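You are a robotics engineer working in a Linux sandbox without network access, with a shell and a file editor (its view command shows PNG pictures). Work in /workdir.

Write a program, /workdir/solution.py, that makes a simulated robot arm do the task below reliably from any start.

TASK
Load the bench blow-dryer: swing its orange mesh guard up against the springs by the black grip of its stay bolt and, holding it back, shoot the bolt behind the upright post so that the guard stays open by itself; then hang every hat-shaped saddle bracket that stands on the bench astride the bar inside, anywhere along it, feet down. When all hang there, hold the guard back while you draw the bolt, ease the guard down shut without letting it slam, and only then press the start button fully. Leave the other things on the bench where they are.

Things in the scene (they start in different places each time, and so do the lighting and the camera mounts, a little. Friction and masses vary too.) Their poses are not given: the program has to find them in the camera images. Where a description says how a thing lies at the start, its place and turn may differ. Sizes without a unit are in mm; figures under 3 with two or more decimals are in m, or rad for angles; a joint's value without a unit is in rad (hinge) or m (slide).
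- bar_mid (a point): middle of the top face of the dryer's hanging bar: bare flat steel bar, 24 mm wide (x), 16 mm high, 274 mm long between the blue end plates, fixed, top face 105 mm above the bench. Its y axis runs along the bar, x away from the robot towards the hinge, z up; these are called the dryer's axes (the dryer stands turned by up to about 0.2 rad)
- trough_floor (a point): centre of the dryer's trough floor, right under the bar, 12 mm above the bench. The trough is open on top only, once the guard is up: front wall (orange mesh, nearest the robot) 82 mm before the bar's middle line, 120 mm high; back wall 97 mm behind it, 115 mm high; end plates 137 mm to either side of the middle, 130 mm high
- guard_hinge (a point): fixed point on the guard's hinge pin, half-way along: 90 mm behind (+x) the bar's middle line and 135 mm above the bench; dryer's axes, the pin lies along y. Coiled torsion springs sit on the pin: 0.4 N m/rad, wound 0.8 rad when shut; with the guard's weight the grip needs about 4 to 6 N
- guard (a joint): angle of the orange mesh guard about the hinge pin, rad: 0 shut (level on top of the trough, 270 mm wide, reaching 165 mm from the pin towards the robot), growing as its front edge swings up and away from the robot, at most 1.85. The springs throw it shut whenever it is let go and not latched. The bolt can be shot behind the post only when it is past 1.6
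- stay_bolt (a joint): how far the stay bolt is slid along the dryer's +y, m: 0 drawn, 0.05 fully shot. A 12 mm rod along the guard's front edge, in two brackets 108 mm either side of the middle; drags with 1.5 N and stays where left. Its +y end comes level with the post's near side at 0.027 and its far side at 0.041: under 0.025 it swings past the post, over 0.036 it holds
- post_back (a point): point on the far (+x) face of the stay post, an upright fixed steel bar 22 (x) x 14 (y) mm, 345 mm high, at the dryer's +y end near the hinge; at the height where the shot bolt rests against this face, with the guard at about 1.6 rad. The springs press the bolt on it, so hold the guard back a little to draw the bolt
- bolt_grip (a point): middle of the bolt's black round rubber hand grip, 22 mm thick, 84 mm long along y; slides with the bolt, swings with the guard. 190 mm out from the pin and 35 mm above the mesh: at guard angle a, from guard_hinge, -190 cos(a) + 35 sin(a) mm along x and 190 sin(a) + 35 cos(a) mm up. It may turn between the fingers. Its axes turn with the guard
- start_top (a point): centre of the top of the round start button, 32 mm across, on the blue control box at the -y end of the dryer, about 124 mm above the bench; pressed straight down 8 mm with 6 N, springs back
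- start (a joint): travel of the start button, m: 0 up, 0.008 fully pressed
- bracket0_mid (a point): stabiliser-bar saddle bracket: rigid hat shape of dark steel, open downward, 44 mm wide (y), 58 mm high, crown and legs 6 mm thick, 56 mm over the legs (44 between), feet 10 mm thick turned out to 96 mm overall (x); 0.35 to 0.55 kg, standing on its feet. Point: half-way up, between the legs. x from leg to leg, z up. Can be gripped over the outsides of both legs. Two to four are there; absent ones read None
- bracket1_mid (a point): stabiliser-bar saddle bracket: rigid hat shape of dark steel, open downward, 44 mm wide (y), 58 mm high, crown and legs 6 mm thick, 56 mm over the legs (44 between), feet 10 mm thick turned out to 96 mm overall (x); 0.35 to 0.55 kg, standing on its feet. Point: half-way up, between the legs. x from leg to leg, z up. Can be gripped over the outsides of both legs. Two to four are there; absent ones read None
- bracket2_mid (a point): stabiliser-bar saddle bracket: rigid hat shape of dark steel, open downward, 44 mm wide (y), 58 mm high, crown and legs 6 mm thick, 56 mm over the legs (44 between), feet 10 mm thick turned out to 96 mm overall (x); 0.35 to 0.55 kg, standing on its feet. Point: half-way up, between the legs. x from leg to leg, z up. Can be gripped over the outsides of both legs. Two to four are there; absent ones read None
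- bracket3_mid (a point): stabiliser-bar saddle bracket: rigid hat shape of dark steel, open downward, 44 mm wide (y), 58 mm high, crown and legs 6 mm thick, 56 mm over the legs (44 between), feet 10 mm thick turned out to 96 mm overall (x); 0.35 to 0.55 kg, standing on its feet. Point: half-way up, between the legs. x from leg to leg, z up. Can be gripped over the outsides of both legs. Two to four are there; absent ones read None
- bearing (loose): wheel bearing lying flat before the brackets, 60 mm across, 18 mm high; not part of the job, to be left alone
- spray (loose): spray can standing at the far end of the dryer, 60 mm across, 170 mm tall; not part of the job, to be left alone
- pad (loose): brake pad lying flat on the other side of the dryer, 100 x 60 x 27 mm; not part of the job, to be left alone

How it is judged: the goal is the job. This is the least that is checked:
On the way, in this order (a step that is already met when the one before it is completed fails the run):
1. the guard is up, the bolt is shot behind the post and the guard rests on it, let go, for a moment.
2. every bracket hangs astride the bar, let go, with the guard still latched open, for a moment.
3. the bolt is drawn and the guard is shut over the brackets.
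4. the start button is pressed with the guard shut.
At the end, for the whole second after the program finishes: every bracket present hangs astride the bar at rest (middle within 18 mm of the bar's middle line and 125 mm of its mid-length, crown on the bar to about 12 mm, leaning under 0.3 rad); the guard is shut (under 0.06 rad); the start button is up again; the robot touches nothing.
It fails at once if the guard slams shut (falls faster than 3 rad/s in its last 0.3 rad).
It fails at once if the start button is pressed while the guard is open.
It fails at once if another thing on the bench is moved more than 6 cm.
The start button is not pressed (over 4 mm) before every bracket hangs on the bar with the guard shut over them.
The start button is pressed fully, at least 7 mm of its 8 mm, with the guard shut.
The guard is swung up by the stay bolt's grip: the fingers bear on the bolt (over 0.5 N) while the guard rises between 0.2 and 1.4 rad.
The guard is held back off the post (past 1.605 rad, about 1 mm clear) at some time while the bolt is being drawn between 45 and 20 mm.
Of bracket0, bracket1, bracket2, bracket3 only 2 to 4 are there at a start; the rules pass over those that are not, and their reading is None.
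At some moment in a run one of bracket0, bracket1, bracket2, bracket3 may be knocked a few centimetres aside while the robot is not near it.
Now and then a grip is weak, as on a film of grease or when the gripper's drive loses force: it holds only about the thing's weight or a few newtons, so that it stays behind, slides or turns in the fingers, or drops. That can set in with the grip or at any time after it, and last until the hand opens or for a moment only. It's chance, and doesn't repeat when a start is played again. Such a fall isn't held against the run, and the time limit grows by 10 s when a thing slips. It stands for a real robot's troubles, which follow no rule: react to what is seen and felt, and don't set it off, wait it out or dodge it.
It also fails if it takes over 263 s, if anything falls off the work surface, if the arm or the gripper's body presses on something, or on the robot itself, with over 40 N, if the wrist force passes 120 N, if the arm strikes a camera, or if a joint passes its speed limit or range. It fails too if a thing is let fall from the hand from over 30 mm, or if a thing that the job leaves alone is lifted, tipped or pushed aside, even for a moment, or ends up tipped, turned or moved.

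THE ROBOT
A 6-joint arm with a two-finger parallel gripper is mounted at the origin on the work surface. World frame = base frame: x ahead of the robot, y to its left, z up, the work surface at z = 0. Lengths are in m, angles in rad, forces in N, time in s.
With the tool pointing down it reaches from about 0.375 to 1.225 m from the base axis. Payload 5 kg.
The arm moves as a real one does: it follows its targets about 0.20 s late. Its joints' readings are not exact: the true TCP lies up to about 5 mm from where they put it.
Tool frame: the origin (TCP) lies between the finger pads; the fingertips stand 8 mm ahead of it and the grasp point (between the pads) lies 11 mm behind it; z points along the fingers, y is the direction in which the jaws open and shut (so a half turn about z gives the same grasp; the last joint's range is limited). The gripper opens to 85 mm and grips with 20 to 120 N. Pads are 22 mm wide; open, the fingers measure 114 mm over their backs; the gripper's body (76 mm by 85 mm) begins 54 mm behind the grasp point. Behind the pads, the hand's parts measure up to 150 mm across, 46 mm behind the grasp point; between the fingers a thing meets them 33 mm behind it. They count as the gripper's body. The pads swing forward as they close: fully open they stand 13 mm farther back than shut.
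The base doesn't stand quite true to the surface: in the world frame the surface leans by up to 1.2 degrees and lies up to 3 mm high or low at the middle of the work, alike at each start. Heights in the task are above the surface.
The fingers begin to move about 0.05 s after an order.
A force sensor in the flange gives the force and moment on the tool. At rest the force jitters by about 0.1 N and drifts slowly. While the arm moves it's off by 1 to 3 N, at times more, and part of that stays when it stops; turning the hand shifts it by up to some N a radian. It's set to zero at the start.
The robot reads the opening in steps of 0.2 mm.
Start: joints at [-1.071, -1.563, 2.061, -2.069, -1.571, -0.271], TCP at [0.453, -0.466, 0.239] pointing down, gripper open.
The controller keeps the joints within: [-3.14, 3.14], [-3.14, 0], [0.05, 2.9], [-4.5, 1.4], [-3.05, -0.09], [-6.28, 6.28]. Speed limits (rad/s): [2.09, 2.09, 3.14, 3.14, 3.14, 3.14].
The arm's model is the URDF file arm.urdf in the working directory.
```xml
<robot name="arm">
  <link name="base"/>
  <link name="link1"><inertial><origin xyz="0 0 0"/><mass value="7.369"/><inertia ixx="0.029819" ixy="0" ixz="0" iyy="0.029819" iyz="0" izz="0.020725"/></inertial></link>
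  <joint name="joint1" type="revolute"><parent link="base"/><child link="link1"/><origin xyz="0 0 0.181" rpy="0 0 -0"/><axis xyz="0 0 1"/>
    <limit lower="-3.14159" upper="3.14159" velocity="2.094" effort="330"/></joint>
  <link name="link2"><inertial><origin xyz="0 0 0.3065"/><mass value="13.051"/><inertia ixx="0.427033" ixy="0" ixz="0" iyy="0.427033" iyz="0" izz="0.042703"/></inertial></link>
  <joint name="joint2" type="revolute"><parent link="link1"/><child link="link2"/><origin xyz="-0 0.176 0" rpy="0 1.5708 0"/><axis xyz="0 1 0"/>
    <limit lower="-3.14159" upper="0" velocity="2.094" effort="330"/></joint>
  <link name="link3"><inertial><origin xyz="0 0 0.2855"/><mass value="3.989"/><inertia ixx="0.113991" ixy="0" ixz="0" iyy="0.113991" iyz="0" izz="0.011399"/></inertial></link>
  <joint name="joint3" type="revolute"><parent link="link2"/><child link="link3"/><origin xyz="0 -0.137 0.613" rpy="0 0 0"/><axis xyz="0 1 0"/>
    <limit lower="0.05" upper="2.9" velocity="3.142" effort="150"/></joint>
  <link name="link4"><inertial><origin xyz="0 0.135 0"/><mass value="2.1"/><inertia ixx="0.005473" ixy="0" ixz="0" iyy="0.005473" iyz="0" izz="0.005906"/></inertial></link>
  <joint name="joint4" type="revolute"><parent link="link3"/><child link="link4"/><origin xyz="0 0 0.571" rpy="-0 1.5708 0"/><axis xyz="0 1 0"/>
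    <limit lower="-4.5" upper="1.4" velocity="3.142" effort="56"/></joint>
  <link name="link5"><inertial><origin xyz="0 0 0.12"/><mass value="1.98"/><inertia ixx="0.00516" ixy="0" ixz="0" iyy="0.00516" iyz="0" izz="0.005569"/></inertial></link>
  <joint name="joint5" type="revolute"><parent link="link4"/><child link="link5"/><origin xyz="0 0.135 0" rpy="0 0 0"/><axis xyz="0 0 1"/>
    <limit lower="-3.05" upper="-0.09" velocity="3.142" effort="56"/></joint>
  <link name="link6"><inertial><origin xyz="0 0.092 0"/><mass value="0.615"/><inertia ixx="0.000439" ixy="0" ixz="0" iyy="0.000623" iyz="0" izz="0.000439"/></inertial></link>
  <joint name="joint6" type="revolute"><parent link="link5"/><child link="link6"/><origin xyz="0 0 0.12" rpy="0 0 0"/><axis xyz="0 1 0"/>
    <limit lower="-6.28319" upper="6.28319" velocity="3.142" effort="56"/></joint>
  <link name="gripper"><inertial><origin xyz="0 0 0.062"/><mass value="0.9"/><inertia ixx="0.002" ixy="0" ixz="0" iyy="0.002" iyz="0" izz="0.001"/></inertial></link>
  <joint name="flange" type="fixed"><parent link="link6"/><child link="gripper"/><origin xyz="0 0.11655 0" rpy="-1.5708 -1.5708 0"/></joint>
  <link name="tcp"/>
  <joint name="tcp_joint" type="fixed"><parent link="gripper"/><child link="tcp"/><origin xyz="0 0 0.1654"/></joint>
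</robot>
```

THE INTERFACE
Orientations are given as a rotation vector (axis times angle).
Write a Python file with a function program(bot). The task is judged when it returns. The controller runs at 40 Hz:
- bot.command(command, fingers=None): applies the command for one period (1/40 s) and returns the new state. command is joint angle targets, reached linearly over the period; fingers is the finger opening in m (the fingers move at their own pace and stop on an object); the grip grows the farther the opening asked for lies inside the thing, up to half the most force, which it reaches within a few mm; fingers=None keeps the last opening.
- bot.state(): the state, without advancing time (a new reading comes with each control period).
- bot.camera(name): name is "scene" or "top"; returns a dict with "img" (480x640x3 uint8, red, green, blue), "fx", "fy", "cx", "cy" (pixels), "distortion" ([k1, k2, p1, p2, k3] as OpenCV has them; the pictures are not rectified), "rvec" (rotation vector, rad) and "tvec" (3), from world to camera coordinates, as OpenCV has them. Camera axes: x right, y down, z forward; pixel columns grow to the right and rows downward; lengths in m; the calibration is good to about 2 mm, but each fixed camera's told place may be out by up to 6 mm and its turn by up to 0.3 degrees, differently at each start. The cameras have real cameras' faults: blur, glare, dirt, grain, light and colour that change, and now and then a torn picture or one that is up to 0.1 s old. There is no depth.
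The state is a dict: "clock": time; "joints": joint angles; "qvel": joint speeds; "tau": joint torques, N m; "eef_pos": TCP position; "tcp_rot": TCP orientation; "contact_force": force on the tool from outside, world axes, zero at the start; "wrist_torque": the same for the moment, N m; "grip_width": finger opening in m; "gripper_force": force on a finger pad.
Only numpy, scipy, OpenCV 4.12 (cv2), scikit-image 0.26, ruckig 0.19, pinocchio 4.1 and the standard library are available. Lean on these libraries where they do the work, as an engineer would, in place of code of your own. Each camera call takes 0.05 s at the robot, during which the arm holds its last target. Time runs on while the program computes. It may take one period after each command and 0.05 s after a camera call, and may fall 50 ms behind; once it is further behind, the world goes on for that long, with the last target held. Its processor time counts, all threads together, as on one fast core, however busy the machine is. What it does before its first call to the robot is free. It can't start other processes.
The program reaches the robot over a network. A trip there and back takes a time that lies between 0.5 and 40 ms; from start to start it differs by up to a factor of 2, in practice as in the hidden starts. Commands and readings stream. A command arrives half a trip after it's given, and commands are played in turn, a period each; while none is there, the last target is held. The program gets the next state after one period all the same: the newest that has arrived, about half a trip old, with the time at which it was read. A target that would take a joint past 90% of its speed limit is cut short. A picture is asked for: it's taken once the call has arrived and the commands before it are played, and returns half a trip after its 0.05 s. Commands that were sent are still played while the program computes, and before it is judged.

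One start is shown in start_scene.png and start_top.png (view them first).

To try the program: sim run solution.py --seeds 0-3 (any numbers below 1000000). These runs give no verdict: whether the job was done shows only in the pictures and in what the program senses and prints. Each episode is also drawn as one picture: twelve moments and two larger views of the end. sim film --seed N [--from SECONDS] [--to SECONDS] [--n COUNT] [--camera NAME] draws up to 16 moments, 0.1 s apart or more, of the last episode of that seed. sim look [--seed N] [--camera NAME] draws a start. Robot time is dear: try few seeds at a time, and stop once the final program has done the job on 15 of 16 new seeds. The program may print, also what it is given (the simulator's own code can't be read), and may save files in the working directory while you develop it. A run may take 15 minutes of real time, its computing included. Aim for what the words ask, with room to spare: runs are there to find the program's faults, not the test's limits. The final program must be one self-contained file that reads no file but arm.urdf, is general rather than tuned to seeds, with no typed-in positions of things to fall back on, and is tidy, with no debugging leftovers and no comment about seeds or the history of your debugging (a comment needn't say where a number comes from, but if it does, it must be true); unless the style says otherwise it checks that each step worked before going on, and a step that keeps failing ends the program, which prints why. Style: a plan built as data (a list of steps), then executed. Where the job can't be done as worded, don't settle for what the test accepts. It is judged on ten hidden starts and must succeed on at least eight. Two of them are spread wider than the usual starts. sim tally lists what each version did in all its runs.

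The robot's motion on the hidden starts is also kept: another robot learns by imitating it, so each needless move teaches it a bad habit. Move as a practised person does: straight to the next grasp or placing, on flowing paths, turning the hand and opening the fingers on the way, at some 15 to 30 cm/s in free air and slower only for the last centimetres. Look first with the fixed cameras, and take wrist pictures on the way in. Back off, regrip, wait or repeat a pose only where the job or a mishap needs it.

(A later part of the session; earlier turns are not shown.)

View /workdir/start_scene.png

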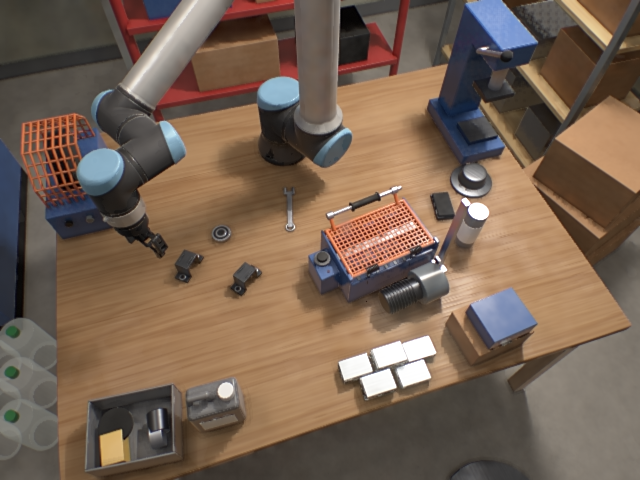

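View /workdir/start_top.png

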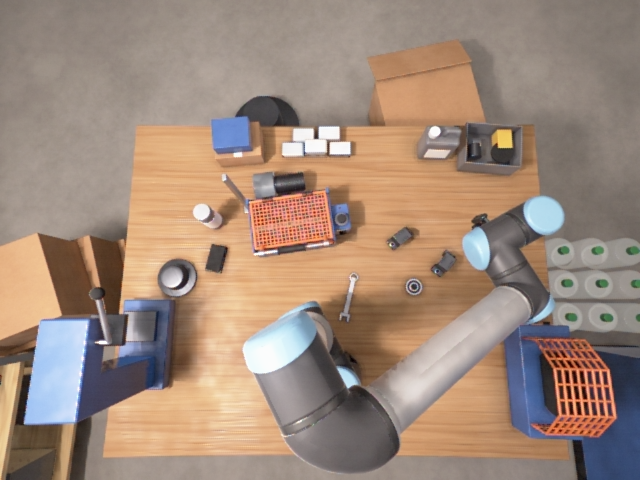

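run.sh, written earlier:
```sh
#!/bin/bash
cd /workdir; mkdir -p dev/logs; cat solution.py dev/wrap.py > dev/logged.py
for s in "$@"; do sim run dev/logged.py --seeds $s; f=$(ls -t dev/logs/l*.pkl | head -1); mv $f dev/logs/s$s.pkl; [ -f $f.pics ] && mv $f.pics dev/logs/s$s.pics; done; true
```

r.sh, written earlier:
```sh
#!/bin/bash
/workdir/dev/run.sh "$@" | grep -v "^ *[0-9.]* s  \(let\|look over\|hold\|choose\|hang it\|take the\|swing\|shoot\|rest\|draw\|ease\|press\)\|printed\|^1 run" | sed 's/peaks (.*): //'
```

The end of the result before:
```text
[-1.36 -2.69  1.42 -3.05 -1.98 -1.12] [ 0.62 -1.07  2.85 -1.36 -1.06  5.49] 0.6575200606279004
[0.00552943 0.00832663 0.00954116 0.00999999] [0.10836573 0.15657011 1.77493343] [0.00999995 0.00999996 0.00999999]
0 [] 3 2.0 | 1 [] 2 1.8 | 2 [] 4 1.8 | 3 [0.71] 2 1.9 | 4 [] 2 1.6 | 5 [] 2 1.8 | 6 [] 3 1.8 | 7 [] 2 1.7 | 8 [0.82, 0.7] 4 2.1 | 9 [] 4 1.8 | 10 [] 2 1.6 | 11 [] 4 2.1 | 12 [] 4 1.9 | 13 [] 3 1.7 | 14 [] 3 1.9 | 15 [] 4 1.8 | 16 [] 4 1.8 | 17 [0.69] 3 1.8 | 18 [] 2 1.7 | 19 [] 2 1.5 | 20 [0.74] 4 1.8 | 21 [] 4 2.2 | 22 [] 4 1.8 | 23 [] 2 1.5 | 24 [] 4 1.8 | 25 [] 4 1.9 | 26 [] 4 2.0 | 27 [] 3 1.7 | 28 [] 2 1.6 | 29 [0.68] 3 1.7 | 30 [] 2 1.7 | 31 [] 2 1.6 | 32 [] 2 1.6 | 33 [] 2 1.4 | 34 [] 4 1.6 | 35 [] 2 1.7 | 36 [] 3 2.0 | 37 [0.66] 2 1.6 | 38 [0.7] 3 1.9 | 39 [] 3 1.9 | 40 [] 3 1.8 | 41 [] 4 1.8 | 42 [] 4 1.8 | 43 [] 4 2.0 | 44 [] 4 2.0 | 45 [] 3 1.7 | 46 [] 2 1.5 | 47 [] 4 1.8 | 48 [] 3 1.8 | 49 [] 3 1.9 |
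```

```bash
cd /workdir; python - <<'E'
import sys,pickle;sys.path.insert(0,'.');sys.path.insert(0,'dev')
import numpy as np,solution as S,plot
class Bot:
    def __init__(s,seed): s.d=pickle.load(open(f'dev/data/s{seed}.pkl','rb'));s.i=0
    def state(s): return s.d['state']
    def camera(s,n): s.i+=1;return s.d[n][s.i%4]
S.SEEN=.66
for seed in(20,3,8,38,17):
    job=S.Job(Bot(seed));S.survey(job);print(seed,[(x.place.xy.round(3).tolist(),round(float(x.score),3)) for x in job.search.result()])
for s in(8,22,25,27,45,101,102,103,105):
    L=plot.load(s);m=(L['f']==.0245)&(L['eef_pos'][:,2]>.162);F=np.linalg.norm(L['contact_force'],axis=1);up=L['clock']<10
    print(s,F[m&up&(L['eef_pos'][:,2]<.22)].max().round(),F[m&up].max().round(),F[m&~up&(L['eef_pos'][:,2]<.3)].max().round(),L['gripper_force'][m&up&(L['eef_pos'][:,2]>.18)].min().round(1))
E
```

```text
20 [([0.69, -0.155], 0.956), ([0.425, -0.36], 0.943), ([0.612, -0.288], 0.939), ([0.49, -0.48], 0.882), ([0.31, -0.178], 0.739)]
3 [([0.698, -0.175], 0.944), ([0.488, -0.322], 0.929), ([0.838, -0.022], 0.709)]
8 [([0.65, -0.128], 0.906), ([0.538, -0.37], 0.889), ([0.403, -0.312], 0.86), ([0.438, -0.492], 0.82), ([0.842, -0.032], 0.699)]
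38 [([0.705, -0.07], 0.928), ([0.443, -0.467], 0.908), ([0.353, -0.322], 0.903), ([0.772, -0.418], 0.695)]
17 [([0.68, -0.103], 0.958), ([0.595, -0.262], 0.95), ([0.383, -0.38], 0.913), ([0.253, -0.518], 0.691)]
8 12.0 21.0 16.0 1.8
22 9.0 20.0 15.0 1.9
25 11.0 18.0 14.0 1.9
27 7.0 22.0 17.0 1.8
45 10.0 18.0 16.0 1.9
101 7.0 18.0 12.0 1.8
102 7.0 20.0 15.0 1.8
103 7.0 21.0 18.0 1.7
105 8.0 18.0 15.0 1.8
```

```bash
cd /workdir; python - <<'E'
s=open('solution.py').read()
s=s.replace('''    place: Place
    score: float


class Outlines''','''    place: Place
    score: float        # in the clearest view
    support: float      # in the poorest view that the arm does not block


class Outlines''')
s=s.replace('''            fits.append((joint[best], Sighting(Place(*at, yaw), scores.max(axis=0)[best])))''','''            support = np.where(in_sight, scores, 1).min(axis=0)
            fits.append((joint[best], Sighting(Place(*at, yaw), scores.max(axis=0)[best], support[best])))''')
s=s.replace('''        return seen if seen.score > max(SEEN, bearing.score) else None''','''        needed = SEEN if seen.support > 0.35 else CLEARLY_SEEN
        return seen if seen.score > max(needed, bearing.score) else None''')
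s=s.replace('''    if lying is None:
        raise Failed''','''    if lying is None and bracket.score < CLEARLY_SEEN:
        print("         there was no bracket, only something like one")
        job.brackets.remove(bracket)
        return [CHOOSE]
    if lying is None:
        raise Failed''')
s=s.replace('''a bracket's legs", look_again(bracket))
''','''a bracket's legs", look_again(bracket))
    bracket.score = 1.0
''')
s=s.replace('''    view: View
    score: float
    doubtful: bool = False''','''    view: View
    score: float            # how sure it is that this is a bracket
    doubtful: bool = False  # its place is not sure''')
open('solution.py','w').write(s)
E
python dev/det.py; echo; sim run solution.py --seeds 200-207 | grep -v "^ *[0-9.]* s  \(let\|look over\|hold\|choose\|pick\|take the\|swing\|shoot\|rest\|draw\|ease\|press\)\|printed" | sed 's/peaks (.*): //'
```

```text
0 [] 3 1.9 | 1 [] 2 1.8 | 2 [] 4 1.6 | 3 [0.71] 2 1.7 | 4 [] 2 1.5 | 5 [] 2 1.6 | 6 [] 3 1.7 | 7 [] 2 1.8 | 8 [0.82, 0.7] 4 2.1 | 9 [] 4 1.9 | 10 [] 2 1.7 | 11 [] 4 1.8 | 12 [] 4 1.8 | 13 [] 3 1.8 | 14 [] 3 2.0 | 15 [] 4 1.7 | 16 [] 4 1.8 | 17 [] 3 1.8 | 18 [] 2 1.6 | 19 [] 2 1.6 | 20 [] 4 1.7 | 21 [] 4 2.2 | 22 [] 4 1.7 | 23 [] 2 1.6 | 24 [] 4 2.0 | 25 [] 4 2.0 | 26 [] 4 1.9 | 27 [] 3 1.9 | 28 [] 2 1.5 | 29 [] 3 1.9 | 30 [] 2 1.9 | 31 [] 2 1.8 | 32 [] 2 1.7 | 33 [] 2 1.6 | 34 [] 4 2.2 | 35 [] 2 1.8 | 36 [] 3 2.1 | 37 [] 2 1.9 | 38 [] 3 1.8 | 39 [] 3 2.1 | 40 [] 3 1.7 | 41 [] 4 2.2 | 42 [] 4 1.9 | 43 [] 4 2.0 | 44 [] 4 2.2 | 45 [] 3 1.7 | 46 [] 2 1.7 | 47 [] 4 1.8 | 48 [] 3 1.8 | 49 [] 3 2.1 | 
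seed 200: ran (58.79 s, 1.08 s of it while the program computed)
  {'wrist_N': 37.94, 'joint_speed': 0.57}
     13.3 s  hang it on the bar
             the grip is weak
     13.8 s  set it down and grip it anew
             the bracket slipped out of the fingers
     14.2 s  look for the bracket again
     18.6 s  hang it on the bar
     26.4 s  hang it on the bar
     34.1 s  hang it on the bar
     41.9 s  hang it on the bar
    done
seed 201: ran (51.32 s, 0.6 s of it while the program computed)
  {'wrist_N': 36.12, 'joint_speed': 0.39}
     12.5 s  hang it on the bar
             a bracket has moved by 0.039 m
     20.4 s  hang it on the bar
     27.6 s  hang it on the bar
     34.6 s  hang it on the bar
    done
seed 202: ran (53.03 s, 0.49 s of it while the program computed)
  {'wrist_N': 33.58, 'joint_speed': 0.45}
     13.0 s  hang it on the bar
     20.8 s  hang it on the bar
     28.4 s  hang it on the bar
     35.9 s  hang it on the bar
    done
seed 203: ran (35.08 s, 1.17 s of it while the program computed)
  {'wrist_N': 35.39, 'joint_speed': 0.54}
     13.3 s  hang it on the bar
     21.7 s  hang it on the bar
             the fingers did not close on a bracket's legs
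     31.3 s  look for the bracket again
    stopped at 'look for the bracket again': a bracket is lost: it is not seen on the bench, on its feet or on its side
seed 204: ran (44.93 s, 0.52 s of it while the program computed)
  {'wrist_N': 37.3, 'joint_speed': 0.58}
     13.4 s  hang it on the bar
     20.7 s  hang it on the bar
             a bracket has moved by 0.055 m
     28.1 s  hang it on the bar
    done
seed 205: ran (45.82 s, 0.68 s of it while the program computed)
  {'wrist_N': 35.59, 'joint_speed': 0.64}
     13.7 s  hang it on the bar
             a bracket has moved by 0.046 m
     21.9 s  hang it on the bar
     29.4 s  hang it on the bar
    done
seed 206: ran (37.67 s, 0.43 s of it while the program computed)
  {'wrist_N': 36.44, 'joint_speed': 0.63}
     13.3 s  hang it on the bar
     20.9 s  hang it on the bar
    done
seed 207: ran (54.12 s, 1.58 s of it while the program computed)
  {'wrist_N': 42.54, 'joint_speed': 0.56}
     12.6 s  hang it on the bar
             the bracket slipped out of the fingers
     13.2 s  look for the bracket again
     17.4 s  hang it on the bar
     24.5 s  hang it on the bar
     32.1 s  hang it on the bar
             the grip is weak
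     32.7 s  set it down and grip it anew
             the bracket slipped out of the fingers
     33.1 s  look for the bracket again
     37.2 s  hang it on the bar
    done
seed 200 drawn, picture: /workdir/pics/film_96_200.png
seed 201 drawn, picture: /workdir/pics/film_96_201.png
seed 202 drawn, picture: /workdir/pics/film_96_202.png
seed 203 drawn, picture: /workdir/pics/film_96_203.png
seed 204 drawn, picture: /workdir/pics/film_96_204.png
seed 205 drawn, picture: /workdir/pics/film_96_205.png
seed 206 drawn, picture: /workdir/pics/film_96_206.png
seed 207 drawn, picture: /workdir/pics/film_96_207.png
8 run
```

View /workdir/pics/film_96_203.png

```bash
cd /workdir; cat solution.py | head -700
```

```bash
cd /workdir; cat solution.py | tail -n +701 | head -350
```

```bash
cd /workdir; cat solution.py | tail -n +1051; cat dev/run.sh dev/r.sh
```

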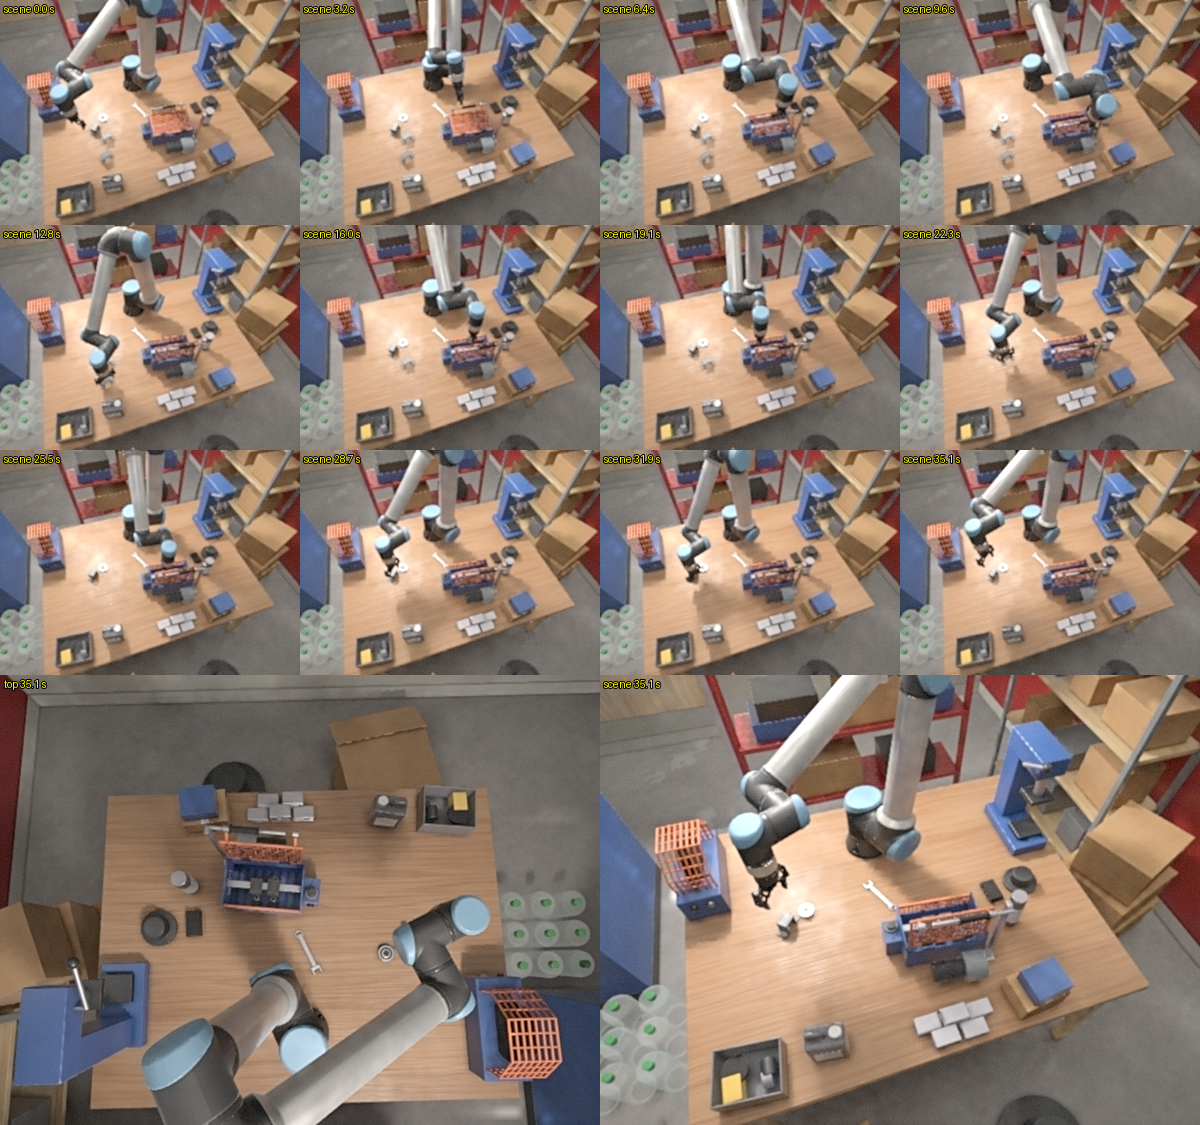

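```text
"""Load the bench blow-dryer: latch the guard open, hang the brackets, shut the guard, press start.

The dryer and the brackets are found by matching drawn models to both cameras' pictures. Touching the
bolt and the post then corrects the cameras' error across the bar. The job itself is the list of steps
in PLAN. Lengths are in m, except in box(), disc() and balls(), which take mm.
"""
import itertools
import time
from collections import Counter, deque
from dataclasses import dataclass
from typing import Callable, NamedTuple

import cv2
import numpy as np
import pinocchio as pin
from scipy.ndimage import uniform_filter1d

cv2.setNumThreads(1)


class Failed(Exception):
    """The job cannot go on; the message says why."""


# ---------------------------------------------------------------- geometry

@dataclass
class Place:
    """Where a thing stands on the bench."""
    x: float
    y: float
    yaw: float

    @property
    def xy(self):
        return np.array([self.x, self.y])

    @property
    def axes(self):
        return pin.rpy.rpyToMatrix(0.0, 0.0, float(self.yaw))

    def world(self, local):
        return np.asarray(local) @ self.axes.T + (self.x, self.y, 0)

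    def local(self, world):
        return (np.asarray(world) - (self.x, self.y, 0)) @ self.axes


def box(xs, ys, zs):
    """Corner points, from coordinates in mm."""
    return np.array(list(itertools.product(xs, ys, zs))) / 1000


def disc(x, y, z, radius):
    t = np.linspace(0, 2 * np.pi, 12, endpoint=False)
    return np.c_[x + radius * np.cos(t), y + radius * np.sin(t), np.full(12, z)] / 1000


# The dryer, in its own axes, with the origin on the bench under the middle of the bar.
HINGE = np.array([0.090, 0.0, 0.135])
GRIP_Y = 0.012                      # middle of the grip at the start, give or take 8 mm
BOLT_TRAVEL = 0.050
ON_POST, HELD_BACK = 1.60, 1.68     # guard angles
BUTTON = np.array([-0.012, -0.175, 0.124])
BUTTON_TRAVEL = 0.008
SEAT_RISE = 0.053                   # a hanging bracket is this much higher than a standing one
SLOTS = (0.095, 0.032, -0.032, -0.095)
ROD_WIDTH, BRACKET_WIDTH = 0.022, 0.056

CONTROL_BOX = box((-40, 45), (-205, -145), (0, 108))
OPEN_DRYER = [
    box((-86, -82), (-145, 145), (0, 120)), box((97, 101), (-145, 145), (0, 115)),      # front and back walls
    box((-86, 101), (-147, -137), (0, 130)), box((-86, 101), (137, 147), (0, 130)),     # end plates
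    CONTROL_BOX, box((-35, 11), (-198, -152), (0, 124)),                                # control box, button
    box((101, 210), (-65, 125), (0, 120)), box((102, 125), (159, 173), (0, 345)),       # blower, post
    box((84, 100), (-147, 147), (128, 150)), box((84, 100), (-135, 135), (150, 304)),   # hinge, guard
    box((95, 139), (-118, -98), (295, 333)), box((119, 142), (-118, 185), (313, 336)),  # bolt
]
HAT = [box((-48, -22), (-22, 22), (0, 10)), box((22, 48), (-22, 22), (0, 10)),
       box((-28, -22), (-22, 22), (0, 58)), box((22, 28), (-22, 22), (0, 58)),
       box((-28, 28), (-22, 22), (52, 58))]


def grip_point(angle, y):
    """Middle of the bolt's grip with the guard at this angle."""
    c, s = np.cos(angle), np.sin(angle)
    return HINGE + (-0.190 * c + 0.035 * s, y, 0.190 * s + 0.035 * c)


# ---------------------------------------------------------------- seeing

CAMERAS = ("scene", "top")
WOOD, ORANGE, BLUE, HOLE = (205, 160, 115), (245, 150, 95), (100, 120, 185), (120, 65, 55)
BLACK, GREY, STEEL = (65, 65, 62), (120, 120, 118), (205, 205, 205)
MESH_TOP = 0.137
DRYER_LOOK = [  # convex parts and their colours, the lowest first
    (box((-84, 99), (-145, 145), (0, 125)), BLUE),
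    (box((-85, -82), (-137, 137), (0, 120)), ORANGE),
    (CONTROL_BOX, BLUE),
    (disc(-12, -175, 114, 23), STEEL),
    (disc(-12, -175, 124, 16), GREY),
    (box((-79, 94), (-135, 135), (137,)), ORANGE),
    *[(box((x - 3.5, x + 3.5), (y - 3.5, y + 3.5), (137,)), HOLE)
      for x in 7.5 + 13.15 * np.arange(-5, 6) for y in 13 * np.arange(-9.5, 10)],
    (box((83, 99), (-85, -52), (140,)), BLACK),
    (box((83, 99), (52, 85), (140,)), BLACK),
    (box((-106, -94), (-116, 135), (170,)), STEEL),
    (box((-111, -89), (-34, 54), (164, 176)), BLACK),
]


def outline(parts, sides):
    """How grey a steel thing looks, in percent: fully on top, and less on the sides, which mirror the wood."""
    tops = [corners[corners[:, 2] == corners[:, 2].max()] for corners in parts]
    return [(corners, sides) for corners in parts] + [(corners, 100) for corners in tops]


STANDING = outline(HAT, 45)
LYING = outline([np.c_[p[:, 0], p[:, 2] - 0.029, p[:, 1] + 0.022] for p in HAT], 25)    # crown towards +y
BEARING = outline([np.vstack([disc(0, 0, 0, 30), disc(0, 0, 18, 30)])], 100)
SEEN, CLEARLY_SEEN = 0.74, 0.80     # correlations of an outline with the picture


class View:
    """What one camera sees: the median of a few pictures, which drops grain and torn frames."""

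    def __init__(self, shots, arm_balls):
        shot, images = shots[0], [shot["img"] for shot in shots]
        self.img = (np.median(images, axis=0) if len(images) > 1 else images[0]).astype(np.float32)
        self.matrix = np.array([[shot["fx"], 0, shot["cx"]], [0, shot["fy"], shot["cy"]], [0, 0, 1.0]])
        self.distortion = np.asarray(shot["distortion"], float)
        self.rot = cv2.Rodrigues(np.asarray(shot["rvec"], float))[0]
        self.eye = -self.rot.T @ shot["tvec"]
        self.arm_balls = arm_balls

    def plan(self, centre, half, z, res):
        """The picture laid on the level plane at height z; rows run along x and columns along y."""
        rows, columns = (round(h / res) for h in half)
        corner = (centre[0] - rows * res, centre[1] - columns * res, z)
        pixel_to_ray = self.rot @ np.column_stack([(0, res, 0), (res, 0, 0), corner - self.eye])
        maps = cv2.initUndistortRectifyMap(self.matrix, self.distortion, np.eye(3), np.linalg.inv(pixel_to_ray),
                                           (2 * columns + 1, 2 * rows + 1), cv2.CV_32FC1)
        return cv2.remap(self.img, *maps, cv2.INTER_LINEAR, borderMode=cv2.BORDER_REPLICATE)

    def onto(self, points, z):
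        """Where points appear on the level plane at height z, and how much enlarged."""
        rays = points - self.eye
        scale = (z - self.eye[2]) / rays[:, 2]
        return self.eye[:2] + rays[:, :2] * scale[:, None], scale

    def hides(self, xy):
        """Whether the arm covers part of a bracket that stands at xy."""
        flat, scale = self.onto(self.arm_balls[:, :3], 0.03)
        return np.any(np.linalg.norm(flat - xy, axis=1) < scale * self.arm_balls[:, 3] + 0.02)

    def draw(self, parts, place, half, z, res, background):
        """How convex parts standing at this place would look in plan(), centred on the place."""
        fine = 3
        n = [round(h / res) for h in half]
        canvas = np.empty(((2 * n[0] + 1) * fine, (2 * n[1] + 1) * fine, np.size(background)), np.uint8)
        canvas[:] = background
        flat, _ = self.onto(place.world(np.vstack([corners for corners, _ in parts])), z)
        pixels = (((flat - place.xy) / res + n) * fine + (fine - 1) / 2)[:, ::-1]
        pixels = np.round(pixels * 16).astype(np.int32)
        first = 0
        for corners, colour in parts:
            cv2.fillConvexPoly(canvas, cv2.convexHull(pixels[first:first + len(corners)]), colour, cv2.LINE_8, 4)
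            first += len(corners)
        return cv2.resize(canvas.astype(np.float32), None, fx=1 / fine, fy=1 / fine, interpolation=cv2.INTER_AREA)


def peak(score, centre, res):
    """Cell and position of the highest value in a map that is centred on a given position."""
    cell = np.unravel_index(score.argmax(), score.shape)
    return cell, centre + (np.array(cell) - (np.array(score.shape) - 1) / 2) * res


def dryer_features(rgb, res):
    light, red, yellow = cv2.split(cv2.cvtColor(rgb / 255, cv2.COLOR_RGB2Lab))
    detail = light - cv2.GaussianBlur(light, (0, 0), 0.006 / res)
    detail /= np.sqrt(cv2.GaussianBlur(detail ** 2, (0, 0), 0.015 / res)) + 1
    return detail, red, yellow


def match_dryer(view, centre, reach, yaws, res):
    half = (0.15, 0.23)
    seen = dryer_features(view.plan(centre, np.add(half, reach), MESH_TOP, res), res)
    fits = []
    for yaw in yaws:
        drawn = view.draw(DRYER_LOOK, Place(*centre, yaw), half, MESH_TOP, res, WOOD)
        model = dryer_features(cv2.GaussianBlur(drawn, (0, 0), 0.002 / res), res)
        score = sum(weight * cv2.matchTemplate(a, b, cv2.TM_CCOEFF_NORMED)
                    for weight, a, b in zip((0.5, 0.25, 0.25), seen, model))
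        cell, xy = peak(score, centre, res)
        fits.append((float(score[cell]), Place(*xy, yaw)))
    return max(fits, key=lambda fit: fit[0])


def find_dryer(views):
    """The dryer's place, and for each view the shift that makes it agree; None if it is not seen."""
    for view in views:
        score, rough = match_dryer(view, np.array([0.57, 0.1]), (0.24, 0.36), np.arange(-8, 9) * 0.05, 0.003)
        if score > 0.45:
            break
    fits = [match_dryer(view, rough.xy, (0.03, 0.03), rough.yaw + np.arange(-4, 5) * 0.01, 0.0015) for view in views]
    good = [(place.x, place.y, place.yaw) for score, place in fits if score > 0.35]
    if not good:
        return None
    dryer = Place(*np.mean(good, axis=0))
    return dryer, np.array([dryer.xy - place.xy if score > 0.35 else (0.0, 0.0) for score, place in fits])


class Sighting(NamedTuple):
    place: Place
    score: float        # in the clearest view
    support: float      # in the poorest view that the arm does not block


class Outlines:
    """Maps of a part of the bench that tell steel from wood, one per view, and the shapes that fit them.

    The searches are generators, so that they can run a little at a time while the arm moves.
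    """
    Z, RES, HALF = 0.03, 0.0025, 0.075
    RIM = cv2.getStructuringElement(cv2.MORPH_ELLIPSE, (13, 13))

    def __init__(self, views, centre, half):
        self.views = views
        self.maps = [self.greyness(view.plan(centre, half, self.Z, self.RES)) for view in views]
        self.corner = np.array(centre) - (np.array(self.maps[0].shape) - 1) / 2 * self.RES
        self.in_sight = [self.beside_arm(view) for view in views]

    def beside_arm(self, view):
        """0 where the arm is in the way, since the gripper can pass for a bracket, and 1 elsewhere."""
        mask = np.ones_like(self.maps[0])
        for xy, scale, radius in zip(*view.onto(view.arm_balls[:, :3], self.Z), view.arm_balls[:, 3]):
            row, column = np.round((xy - self.corner) / self.RES).astype(int)
            cv2.circle(mask, (column, row), round(max(0.7 * radius, 0.025) * scale / self.RES), 0, -1)
        return mask

    @staticmethod
    def greyness(rgb):
        """0 on wood, lit or shaded, and 1 on grey things, dull or shiny."""
        rgb = cv2.GaussianBlur(rgb, (0, 0), 0.8)
        warmth = (rgb[..., 0] - rgb[..., 2]) / (rgb[..., 0] + rgb[..., 2] + 20)
        small = cv2.resize(np.clip(warmth * 400, 0, 255), None, fx=0.25, fy=0.25, interpolation=cv2.INTER_AREA)
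        wood = cv2.resize(cv2.medianBlur(small.astype(np.uint8), 23), warmth.shape[::-1]).astype(np.float32) / 400
        return np.clip(1 - warmth / np.maximum(wood, 0.04), 0, 1)

    def spots(self):
        """Positions of grey patches of about a bracket's size."""
        found = []
        for grey in self.maps:
            blob = cv2.GaussianBlur(grey, (0, 0), 0.014 / self.RES) - cv2.GaussianBlur(grey, (0, 0), 0.04 / self.RES)
            peaks = (blob == cv2.dilate(blob, np.ones((21, 21)))) & (blob > 0.15)
            found += [(blob[tuple(cell)], self.corner + cell * self.RES) for cell in np.argwhere(peaks)]
            yield
        spots = []
        for _, xy in sorted(found, key=lambda spot: -spot[0]):
            if all(np.linalg.norm(xy - other) > 0.03 for other in spots):
                spots.append(xy)
        return spots

    def windows(self, maps, xy, half):
        size = 2 * round(half / self.RES) + 1
        row, column = (xy - self.corner) / self.RES
        return [cv2.getRectSubPix(grey, (size, size), (column, row)) for grey in maps]

    def correlate(self, view, window, shape, place):
        """Correlation of the shape's outline and a rim round it with each part of the window."""
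        model = cv2.GaussianBlur(view.draw(shape, place, (self.HALF,) * 2, self.Z, self.RES, 0) / 100, (0, 0), 1.2)
        near = cv2.dilate((model > 0.3).astype(np.uint8), self.RIM).astype(np.float32)
        n = near.sum()
        model = (model - (model * near).sum() / n) * near
        product, total, squares = (cv2.matchTemplate(a, b, cv2.TM_CCORR)
                                   for a, b in ((window, model), (window, near), (window ** 2, near)))
        return product / np.sqrt((squares - total ** 2 / n + 0.005 * n) * (model ** 2).sum())

    def search(self, shape, xy, reach, yaws):
        """Best fit within reach of xy. The clearer view decides, as the other may be hidden or dazzled."""
        xy = self.corner + np.round((xy - self.corner) / self.RES) * self.RES
        windows, in_sight = self.windows(self.maps, xy, self.HALF + reach), self.windows(self.in_sight, xy, reach)
        fits = []
        for yaw in yaws:
            scores = np.array([self.correlate(view, window, shape, Place(*xy, yaw))
                               for view, window in zip(self.views, windows)]) * in_sight
            joint = (np.clip(scores, 0, 1) ** 6).sum(axis=0)
            best, at = peak(joint, xy, self.RES)
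            support = np.where(in_sight, scores, 1).min(axis=0)
            fits.append((joint[best], Sighting(Place(*at, yaw), scores.max(axis=0)[best], support[best])))
            yield
        return max(fits, key=lambda fit: fit[0])[1]

    def bracket_at(self, xy):
        """The standing bracket that explains the patch at xy, if one does."""
        seen = yield from self.search(STANDING, xy, 0.025, np.arange(10) * np.pi / 10)
        if seen.score < SEEN - 0.08:
            return None
        seen = yield from self.search(STANDING, seen.place.xy, 0.005, seen.place.yaw + np.arange(-3, 4) * 0.05)
        bearing = yield from self.search(BEARING, xy, 0.025, [0.0])
        needed = SEEN if seen.support > 0.35 else CLEARLY_SEEN
        return seen if seen.score > max(needed, bearing.score) else None


def find_brackets(views, dryer, centre=(0.55, -0.25), half=(0.34, 0.42)):
    """The brackets that stand within reach in this part of the bench, the clearest first."""
    outlines = Outlines(views, centre, np.add(half, 0.08))
    yield
    found = []
    for xy in (yield from outlines.spots()):
        x, y, _ = dryer.local((*xy, 0))
        on_dryer = -0.1 < x < 0.11 and y > -0.15 or -0.04 < x < 0.05 and y > -0.21
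        if np.all(abs(xy - centre) < half) and y < -0.06 and not on_dryer and 0.35 < np.linalg.norm(xy) < 0.92:
            found.append((yield from outlines.bracket_at(xy)))
    brackets = []
    for seen in sorted(filter(None, found), key=lambda s: -s.score):
< truncated lines 317-326 >
    return seen.place if seen.score > SEEN - 0.06 else None


def bare_spots(view, near):
    """Places within easy reach where the bench is bare, the nearest first."""
    spots = [r * np.array([np.cos(a), np.sin(a)]) for r in (0.48, 0.54, 0.6) for a in np.arange(-1.0, -0.1, 0.08)]
    outlines = Outlines([view], (0.5, -0.28), (0.35, 0.35))
    bare = [xy for xy in spots if (outlines.windows(outlines.maps, xy, 0.065)[0] > 0.5).mean() < 0.02]
    return sorted(bare, key=lambda xy: np.linalg.norm(xy - near))


def still_there(place, before, now):
    """Whether nothing in a later view of the same camera says that the bracket has left its place."""
    if now.hides(place.xy):
        return True
    yaws = place.yaw + np.array([-0.3, 0, 0.3])
    seen = Task(Outlines([now], place.xy, (0.15, 0.15)).search(STANDING, place.xy, 0.02, yaws)).result()
    if seen.score > SEEN and np.linalg.norm(seen.place.xy - place.xy) < 0.007 and seen.place.yaw == yaws[1]:
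        return True
    # In glare, or half hidden, the outline fits badly; then the two pictures themselves must be alike.
    old, new = (cv2.GaussianBlur(view.plan(place.xy, (0.04, 0.04), Outlines.Z, Outlines.RES), (0, 0), 1)
                for view in (before, now))
    return cv2.matchTemplate(old, new, cv2.TM_CCOEFF_NORMED)[0, 0] > 0.88


class Task:
    """A generator that is worked through in spare time."""

    def __init__(self, generator):
        self.generator, self.done, self.value = generator, False, None

    def work(self, seconds):
        end = time.process_time() + seconds
        try:
            while not self.done and time.process_time() < end:
                next(self.generator)
        except StopIteration as stop:
            self.done, self.value = True, stop.value

    def result(self):
        self.work(np.inf)
        return self.value


# ---------------------------------------------------------------- the arm
# A pose is (x, y, z, yaw, pitch, lean) of the grasp point. At yaw 0 the jaws open along x; pitch then
# points the fingers towards +x and lean points them towards +y.

PERIOD = 1 / 40
GRASP_POINT = 0.011     # behind the TCP
FINGERTIP = 0.019       # ahead of the grasp point, with the fingers shut
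HAND_DOWN = np.array([[0.0, 1, 0], [1, 0, 0], [0, 0, -1]])
POSE_SCALE = np.array([1, 1, 1, 0.2, 0.25, 0.25])   # path length per m or rad
FAST, NEAR, TOUCH = 0.30, 0.10, 0.012               # speeds
ACCELERATION = 0.9
BUMP = 25.0             # rise in force that stops a move which should meet nothing

MODEL = pin.buildModelFromUrdf("arm.urdf")
DATA = MODEL.createData()
TCP = MODEL.getFrameId("tcp")
JOINT_STEP = 0.65 * MODEL.velocityLimit * PERIOD


def rotation(pose):
    return pin.rpy.rpyToMatrix(pose[5], -pose[4], pose[3]) @ HAND_DOWN


def make_pose(point, yaw, pitch=0.0, lean=0.0, near=None):
    """A pose; of the two that give the same grasp, the one whose yaw is closer to near."""
    turns = 0 if near is None else round((near - yaw) / np.pi)
    sign = -1 if turns % 2 else 1
    return np.r_[point, yaw + turns * np.pi, sign * pitch, sign * lean]


def shifted(pose, by):
    return pose + np.r_[by, 0, 0, 0]


def backed(pose, distance):
    """The pose drawn back along the fingers."""
    return shifted(pose, -distance * rotation(pose)[:, 2])


def at_height(pose, z):
    return np.r_[pose[:2], z, pose[3:]]


def forward(q):
    pin.framesForwardKinematics(MODEL, DATA, q)
    frame = DATA.oMf[TCP]
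    return frame.translation - GRASP_POINT * frame.rotation[:, 2], frame.rotation.copy()


def inverse(pose, q):
    rot = rotation(pose)
    tcp = pose[:3] + GRASP_POINT * rot[:, 2]
    for _ in range(30):
        pin.framesForwardKinematics(MODEL, DATA, q)
        frame = DATA.oMf[TCP]
        error = np.r_[tcp - frame.translation, pin.log3(rot @ frame.rotation.T)]
        if np.abs(error).max() < 1e-5:
            return q
        step = np.linalg.solve(pin.computeFrameJacobian(MODEL, DATA, q, TCP, pin.LOCAL_WORLD_ALIGNED), error)
        q = q + step / max(1, np.abs(step).max() / 0.4)
    return None


class Via(NamedTuple):
    pose: np.ndarray
    speed: float = FAST     # on the way to this pose
    blend: float = 0.0      # the corner here is rounded from this far away


def curve(start, vias, spacing):
    """Evenly spaced poses along the rounded path through the vias, and the speed allowed at each."""
    points = np.array([start] + [via.pose for via in vias]) * POSE_SCALE
    legs = np.diff(points, axis=0)
    lengths = np.linalg.norm(legs, axis=1) + 1e-9
    blends = np.r_[0, [via.blend for via in vias[:-1]], 0]
    share = np.minimum(1, lengths / (blends[:-1] + blends[1:] + 1e-12))
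    knots, speeds = [points[0]], [vias[0].speed]
    for i in range(1, len(vias)):
        before = points[i] - legs[i - 1] / lengths[i - 1] * blends[i] * share[i - 1]
        after = points[i] + legs[i] / lengths[i] * blends[i] * share[i]
        for t in np.linspace(0, 1, 41):
            knots.append((1 - t) ** 2 * before + 2 * t * (1 - t) * points[i] + t * t * after)
            speeds.append(vias[i - 1].speed + t * (vias[i].speed - vias[i - 1].speed))
    knots, speeds = np.array(knots + [points[-1]]), speeds + [vias[-1].speed]
    along = np.r_[0, np.cumsum(np.linalg.norm(np.diff(knots, axis=0), axis=1) + 1e-9)]
    s = np.linspace(0, along[-1], max(3, int(along[-1] / spacing) + 2))
    return np.column_stack([np.interp(s, along, k) for k in knots.T]) / POSE_SCALE, np.interp(s, along, speeds)


def trajectory(start, vias):
    """One pose per control period along the path, from rest to rest."""
    poses, speed = curve(start, vias, 0.001)
    steps = np.diff(poses * POSE_SCALE, axis=0)
    ds = np.linalg.norm(steps, axis=1).mean() + 1e-9
    bend = uniform_filter1d(np.linalg.norm(np.diff(steps, axis=0), axis=1), 7) / ds ** 2
    squared = np.r_[0, np.minimum(speed[1:-1] ** 2, ACCELERATION / (bend + 1e-9)), 0]
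    ramp = 2 * ACCELERATION * ds * np.arange(len(poses))
    squared = np.minimum.accumulate(squared - ramp) + ramp
    squared = np.minimum.accumulate((squared + ramp)[::-1])[::-1] - ramp
    speed = np.sqrt(np.maximum(squared, 0))
    clock = np.r_[0, np.cumsum(2 * ds / (speed[1:] + speed[:-1] + 1e-9))]
    ticks = np.arange(0, clock[-1] + 2 * PERIOD, PERIOD)
    samples = np.column_stack([np.interp(ticks, clock, p) for p in poses.T])
    return uniform_filter1d(samples, 3, axis=0, mode="nearest")


class Arm:
    def __init__(self, bot):
        self.bot, self.state = bot, bot.state()
        self.q = np.array(self.state["joints"])
        point, rot = forward(self.q)
        lean, pitch, yaw = pin.rpy.matrixToRpy(rot @ HAND_DOWN.T)
        self.pose = np.r_[point, yaw, -pitch, lean]
        self.opening = 0.085
        self.tasks = []

    @property
    def force(self):
        return np.array(self.state["contact_force"])

    @property
    def width(self):
        return self.state["grip_width"]

    @property
    def point(self):
        """Where the grasp point is; it trails the commanded pose."""
        return forward(np.array(self.state["joints"]))[0]

    def joints_for(self, pose):
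        q = inverse(pose, self.q)
        if q is None:
            raise Failed(f"the arm cannot reach {np.round(pose[:3], 3)}")
        return q

    def tick(self, pose=None):
        """One control period, part of which goes to the tasks that run meanwhile."""
        if pose is not None:
            self.q, self.pose = self.joints_for(pose), pose
        self.state = self.bot.command(self.q, fingers=self.opening)
        self.tasks = [task for task in self.tasks if not task.done]
        if self.tasks:
            self.tasks[-1].work(0.012)

    def wait(self, seconds, until=lambda: False):
        for _ in range(round(seconds / PERIOD)):
            if until():
                break
            self.tick()

    def meanwhile(self, generator):
        self.tasks.append(Task(generator))
        return self.tasks[-1]

    def settle(self, within=0.002):
        self.wait(0.6, lambda: np.linalg.norm(self.point - self.pose[:3]) < within)

    def move(self, vias, watch=lambda: None, give=lambda: 0.0, bump=BUMP):
        """Follow the path. Returns None at its end, or what watch() reported, or "bump".

        A report of "touch" or "bump" stops the arm where it is; any other brakes it along the path.
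        give() is a speed by which the path yields to the forces on the hand.
        """
        poses = trajectory(self.pose, vias)
        at, offset, least = 0.0, np.zeros(3), np.inf

        def pose_at(index):
            return shifted(np.array([np.interp(index, range(len(poses)), p) for p in poses.T]), offset)

        while at < len(poses) - 1:
            offset = offset + give() * PERIOD
            at += 1 / max(1, np.max(abs(self.joints_for(pose_at(at + 1)) - self.q) / JOINT_STEP))
            self.tick(pose_at(at))
            load = np.linalg.norm(self.force)
            least = min(least, load)
            event = watch() or ("bump" if load - least > bump else None)
            if event in ("touch", "bump"):
                point = self.point
                passed = min((pose_at(at - lag) for lag in range(20)), key=lambda p: np.linalg.norm(p[:3] - point))
                self.tick(np.r_[point, passed[3:]])
            elif event:
                for ahead in np.cumsum(np.linspace(0.9, 0.1, 9)):
                    self.tick(pose_at(at + ahead))
            if event:
                return event
        return None

    def feel(self, direction, force, armed):
        """A watch for move(): "touch" when, from the time armed() holds, this much force opposes the direction."""
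        recent = deque(maxlen=4)

        def watch():
            against = -self.force @ direction
            if recent and armed():
                return "touch" if against - np.median(recent) > force else None
            recent.append(against)
        return watch

    def grasp(self, opening, force):
        """Close the fingers towards the opening; True if something is between them."""
        self.opening = opening
        self.wait(0.6, lambda: self.state["gripper_force"] > force)
        return self.holding

    @property
    def holding(self):
        return self.width > self.opening + 0.0005 or self.state["gripper_force"] > 2

    def release(self, opening):
        self.opening = opening
        self.tick()

    def wait_until_open(self):
        self.wait(1.0, lambda: self.width > self.opening - 0.012)


# ---------------------------------------------------------------- clearance

def balls(xs, ys, zs, radius):
    return np.c_[box(xs, ys, zs), np.full(len(xs) * len(ys) * len(zs), radius / 1000)]


ARM_BALLS = {   # by joint frame, a little larger than the links
    3: balls((0,), (0,), range(270, 572, 50), 56),
    4: balls((0,), range(-25, 136, 40), (0,), 58),
    5: balls((0,), (0,), range(-30, 131, 40), 58),
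    6: balls((0,), range(-20, 101, 40), (0,), 53),
}
HAND_BALLS = np.vstack([    # from the grasp point, in the tool's axes
    balls((0,), (0,), (-135, -100), 46), balls((-25, 25), (-30, 0, 30), (-67,), 13),
    balls((-8, 8), (-63, 63), (-46,), 12), balls((-8, 8), (-50, 50), (-70,), 12),
    balls((-4, 4), (-49, 49), (-22, 0), 8),
])
LOAD_BALLS = balls((-40, 0, 40), (-14, 14), (-51,), 8)  # a carried bracket's feet, had it slid 20 mm down
JOINT_RANGE = np.array([MODEL.lowerPositionLimit + 0.1, MODEL.upperPositionLimit - 0.1])
ROOM = 0.010    # clearance that is enough


def placed(local, rot, origin):
    return np.c_[local[:, :3] @ rot.T + origin, local[:, 3]]


def body(q):
    """Balls (x, y, z, radius) that cover the forearm, the wrist and the hand."""
    point, rot = forward(q)
    links = [placed(local, DATA.oMi[j].rotation, DATA.oMi[j].translation) for j, local in ARM_BALLS.items()]
    return np.vstack(links + [placed(HAND_BALLS, rot, point)])


def clearance(poses, q, obstacles, loaded=False):
    """Least gap between the arm along these poses and the bench or the obstacles, each (Place, boxes)."""
    spheres, gaps = [], []
    for pose in poses:
        q = inverse(pose, q)
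        if q is None or np.any(q < JOINT_RANGE[0]) or np.any(q > JOINT_RANGE[1]):
            return -np.inf
        if np.linalg.norm(DATA.oMi[6].translation[:2]) < 0.25:      # too close to the shoulder's singularity
            return -np.inf
        spheres.append(body(q))
        gaps.append((spheres[-1][:, 2] - spheres[-1][:, 3]).min())
        if loaded:
            spheres.append(placed(LOAD_BALLS, Place(0, 0, pose[3]).axes, pose[:3]))
    spheres = np.vstack(spheres)
    for place, boxes in obstacles:
        centres = place.local(spheres[:, :3])
        for corners in boxes:
            outside = np.maximum(np.maximum(corners.min(axis=0) - centres, centres - corners.max(axis=0)), 0)
            gaps.append((np.linalg.norm(outside, axis=1) - spheres[:, 3]).min())
    return min(gaps)


def roomiest(options, gap_of, enough=ROOM):
    """The first option with enough clearance, or else the one with most; and that clearance."""
    best, most = None, -np.inf
    for option in options:
        gap = gap_of(option)
        if gap > most + 0.001:
            best, most = option, gap
        if most > enough - 0.001:
            break
    return best, most


def choose_path(paths, start, q, obstacles, enough=ROOM, loaded=False):
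    """The shortest of the paths that leaves room; and its clearance."""
    sampled = sorted(((curve(start, vias, 0.015)[0], vias) for vias in paths), key=lambda path: len(path[0]))
    best, gap = roomiest(sampled, lambda path: clearance(path[0], q, obstacles, loaded), enough)
    return best and best[1], gap


# ---------------------------------------------------------------- the job

class Step(NamedTuple):
    """action(job, *args) returns when it has worked, perhaps with steps to be done next."""
    name: str
    action: Callable
    args: tuple = ()


class Mishap(Exception):
    """A step has not worked; the steps given with it make up for that."""

    def __init__(self, why, *steps):
        super().__init__(why)
        self.steps = steps


@dataclass(eq=False)
class Bracket:
    """A bracket on the bench, and the scene view in which it was last located."""
    place: Place
    view: View
    score: float            # how sure it is that this is a bracket
    doubtful: bool = False  # its place is not sure


class Job:
    """What is known about the scene, and the arm that works in it."""

    def __init__(self, bot):
        self.arm = Arm(bot)
        self.dryer = None
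        self.shifts = np.zeros((len(CAMERAS), 2))   # corrections to the cameras' told places
        self.first_view = None      # with the correction that it had then
        self.search = None          # a search for brackets that runs while the arm moves
        self.brackets = []
        self.free_slots = []
        self.guard, self.grip_y = 0.0, GRIP_Y

    def look(self, frames, cameras=CAMERAS):
```

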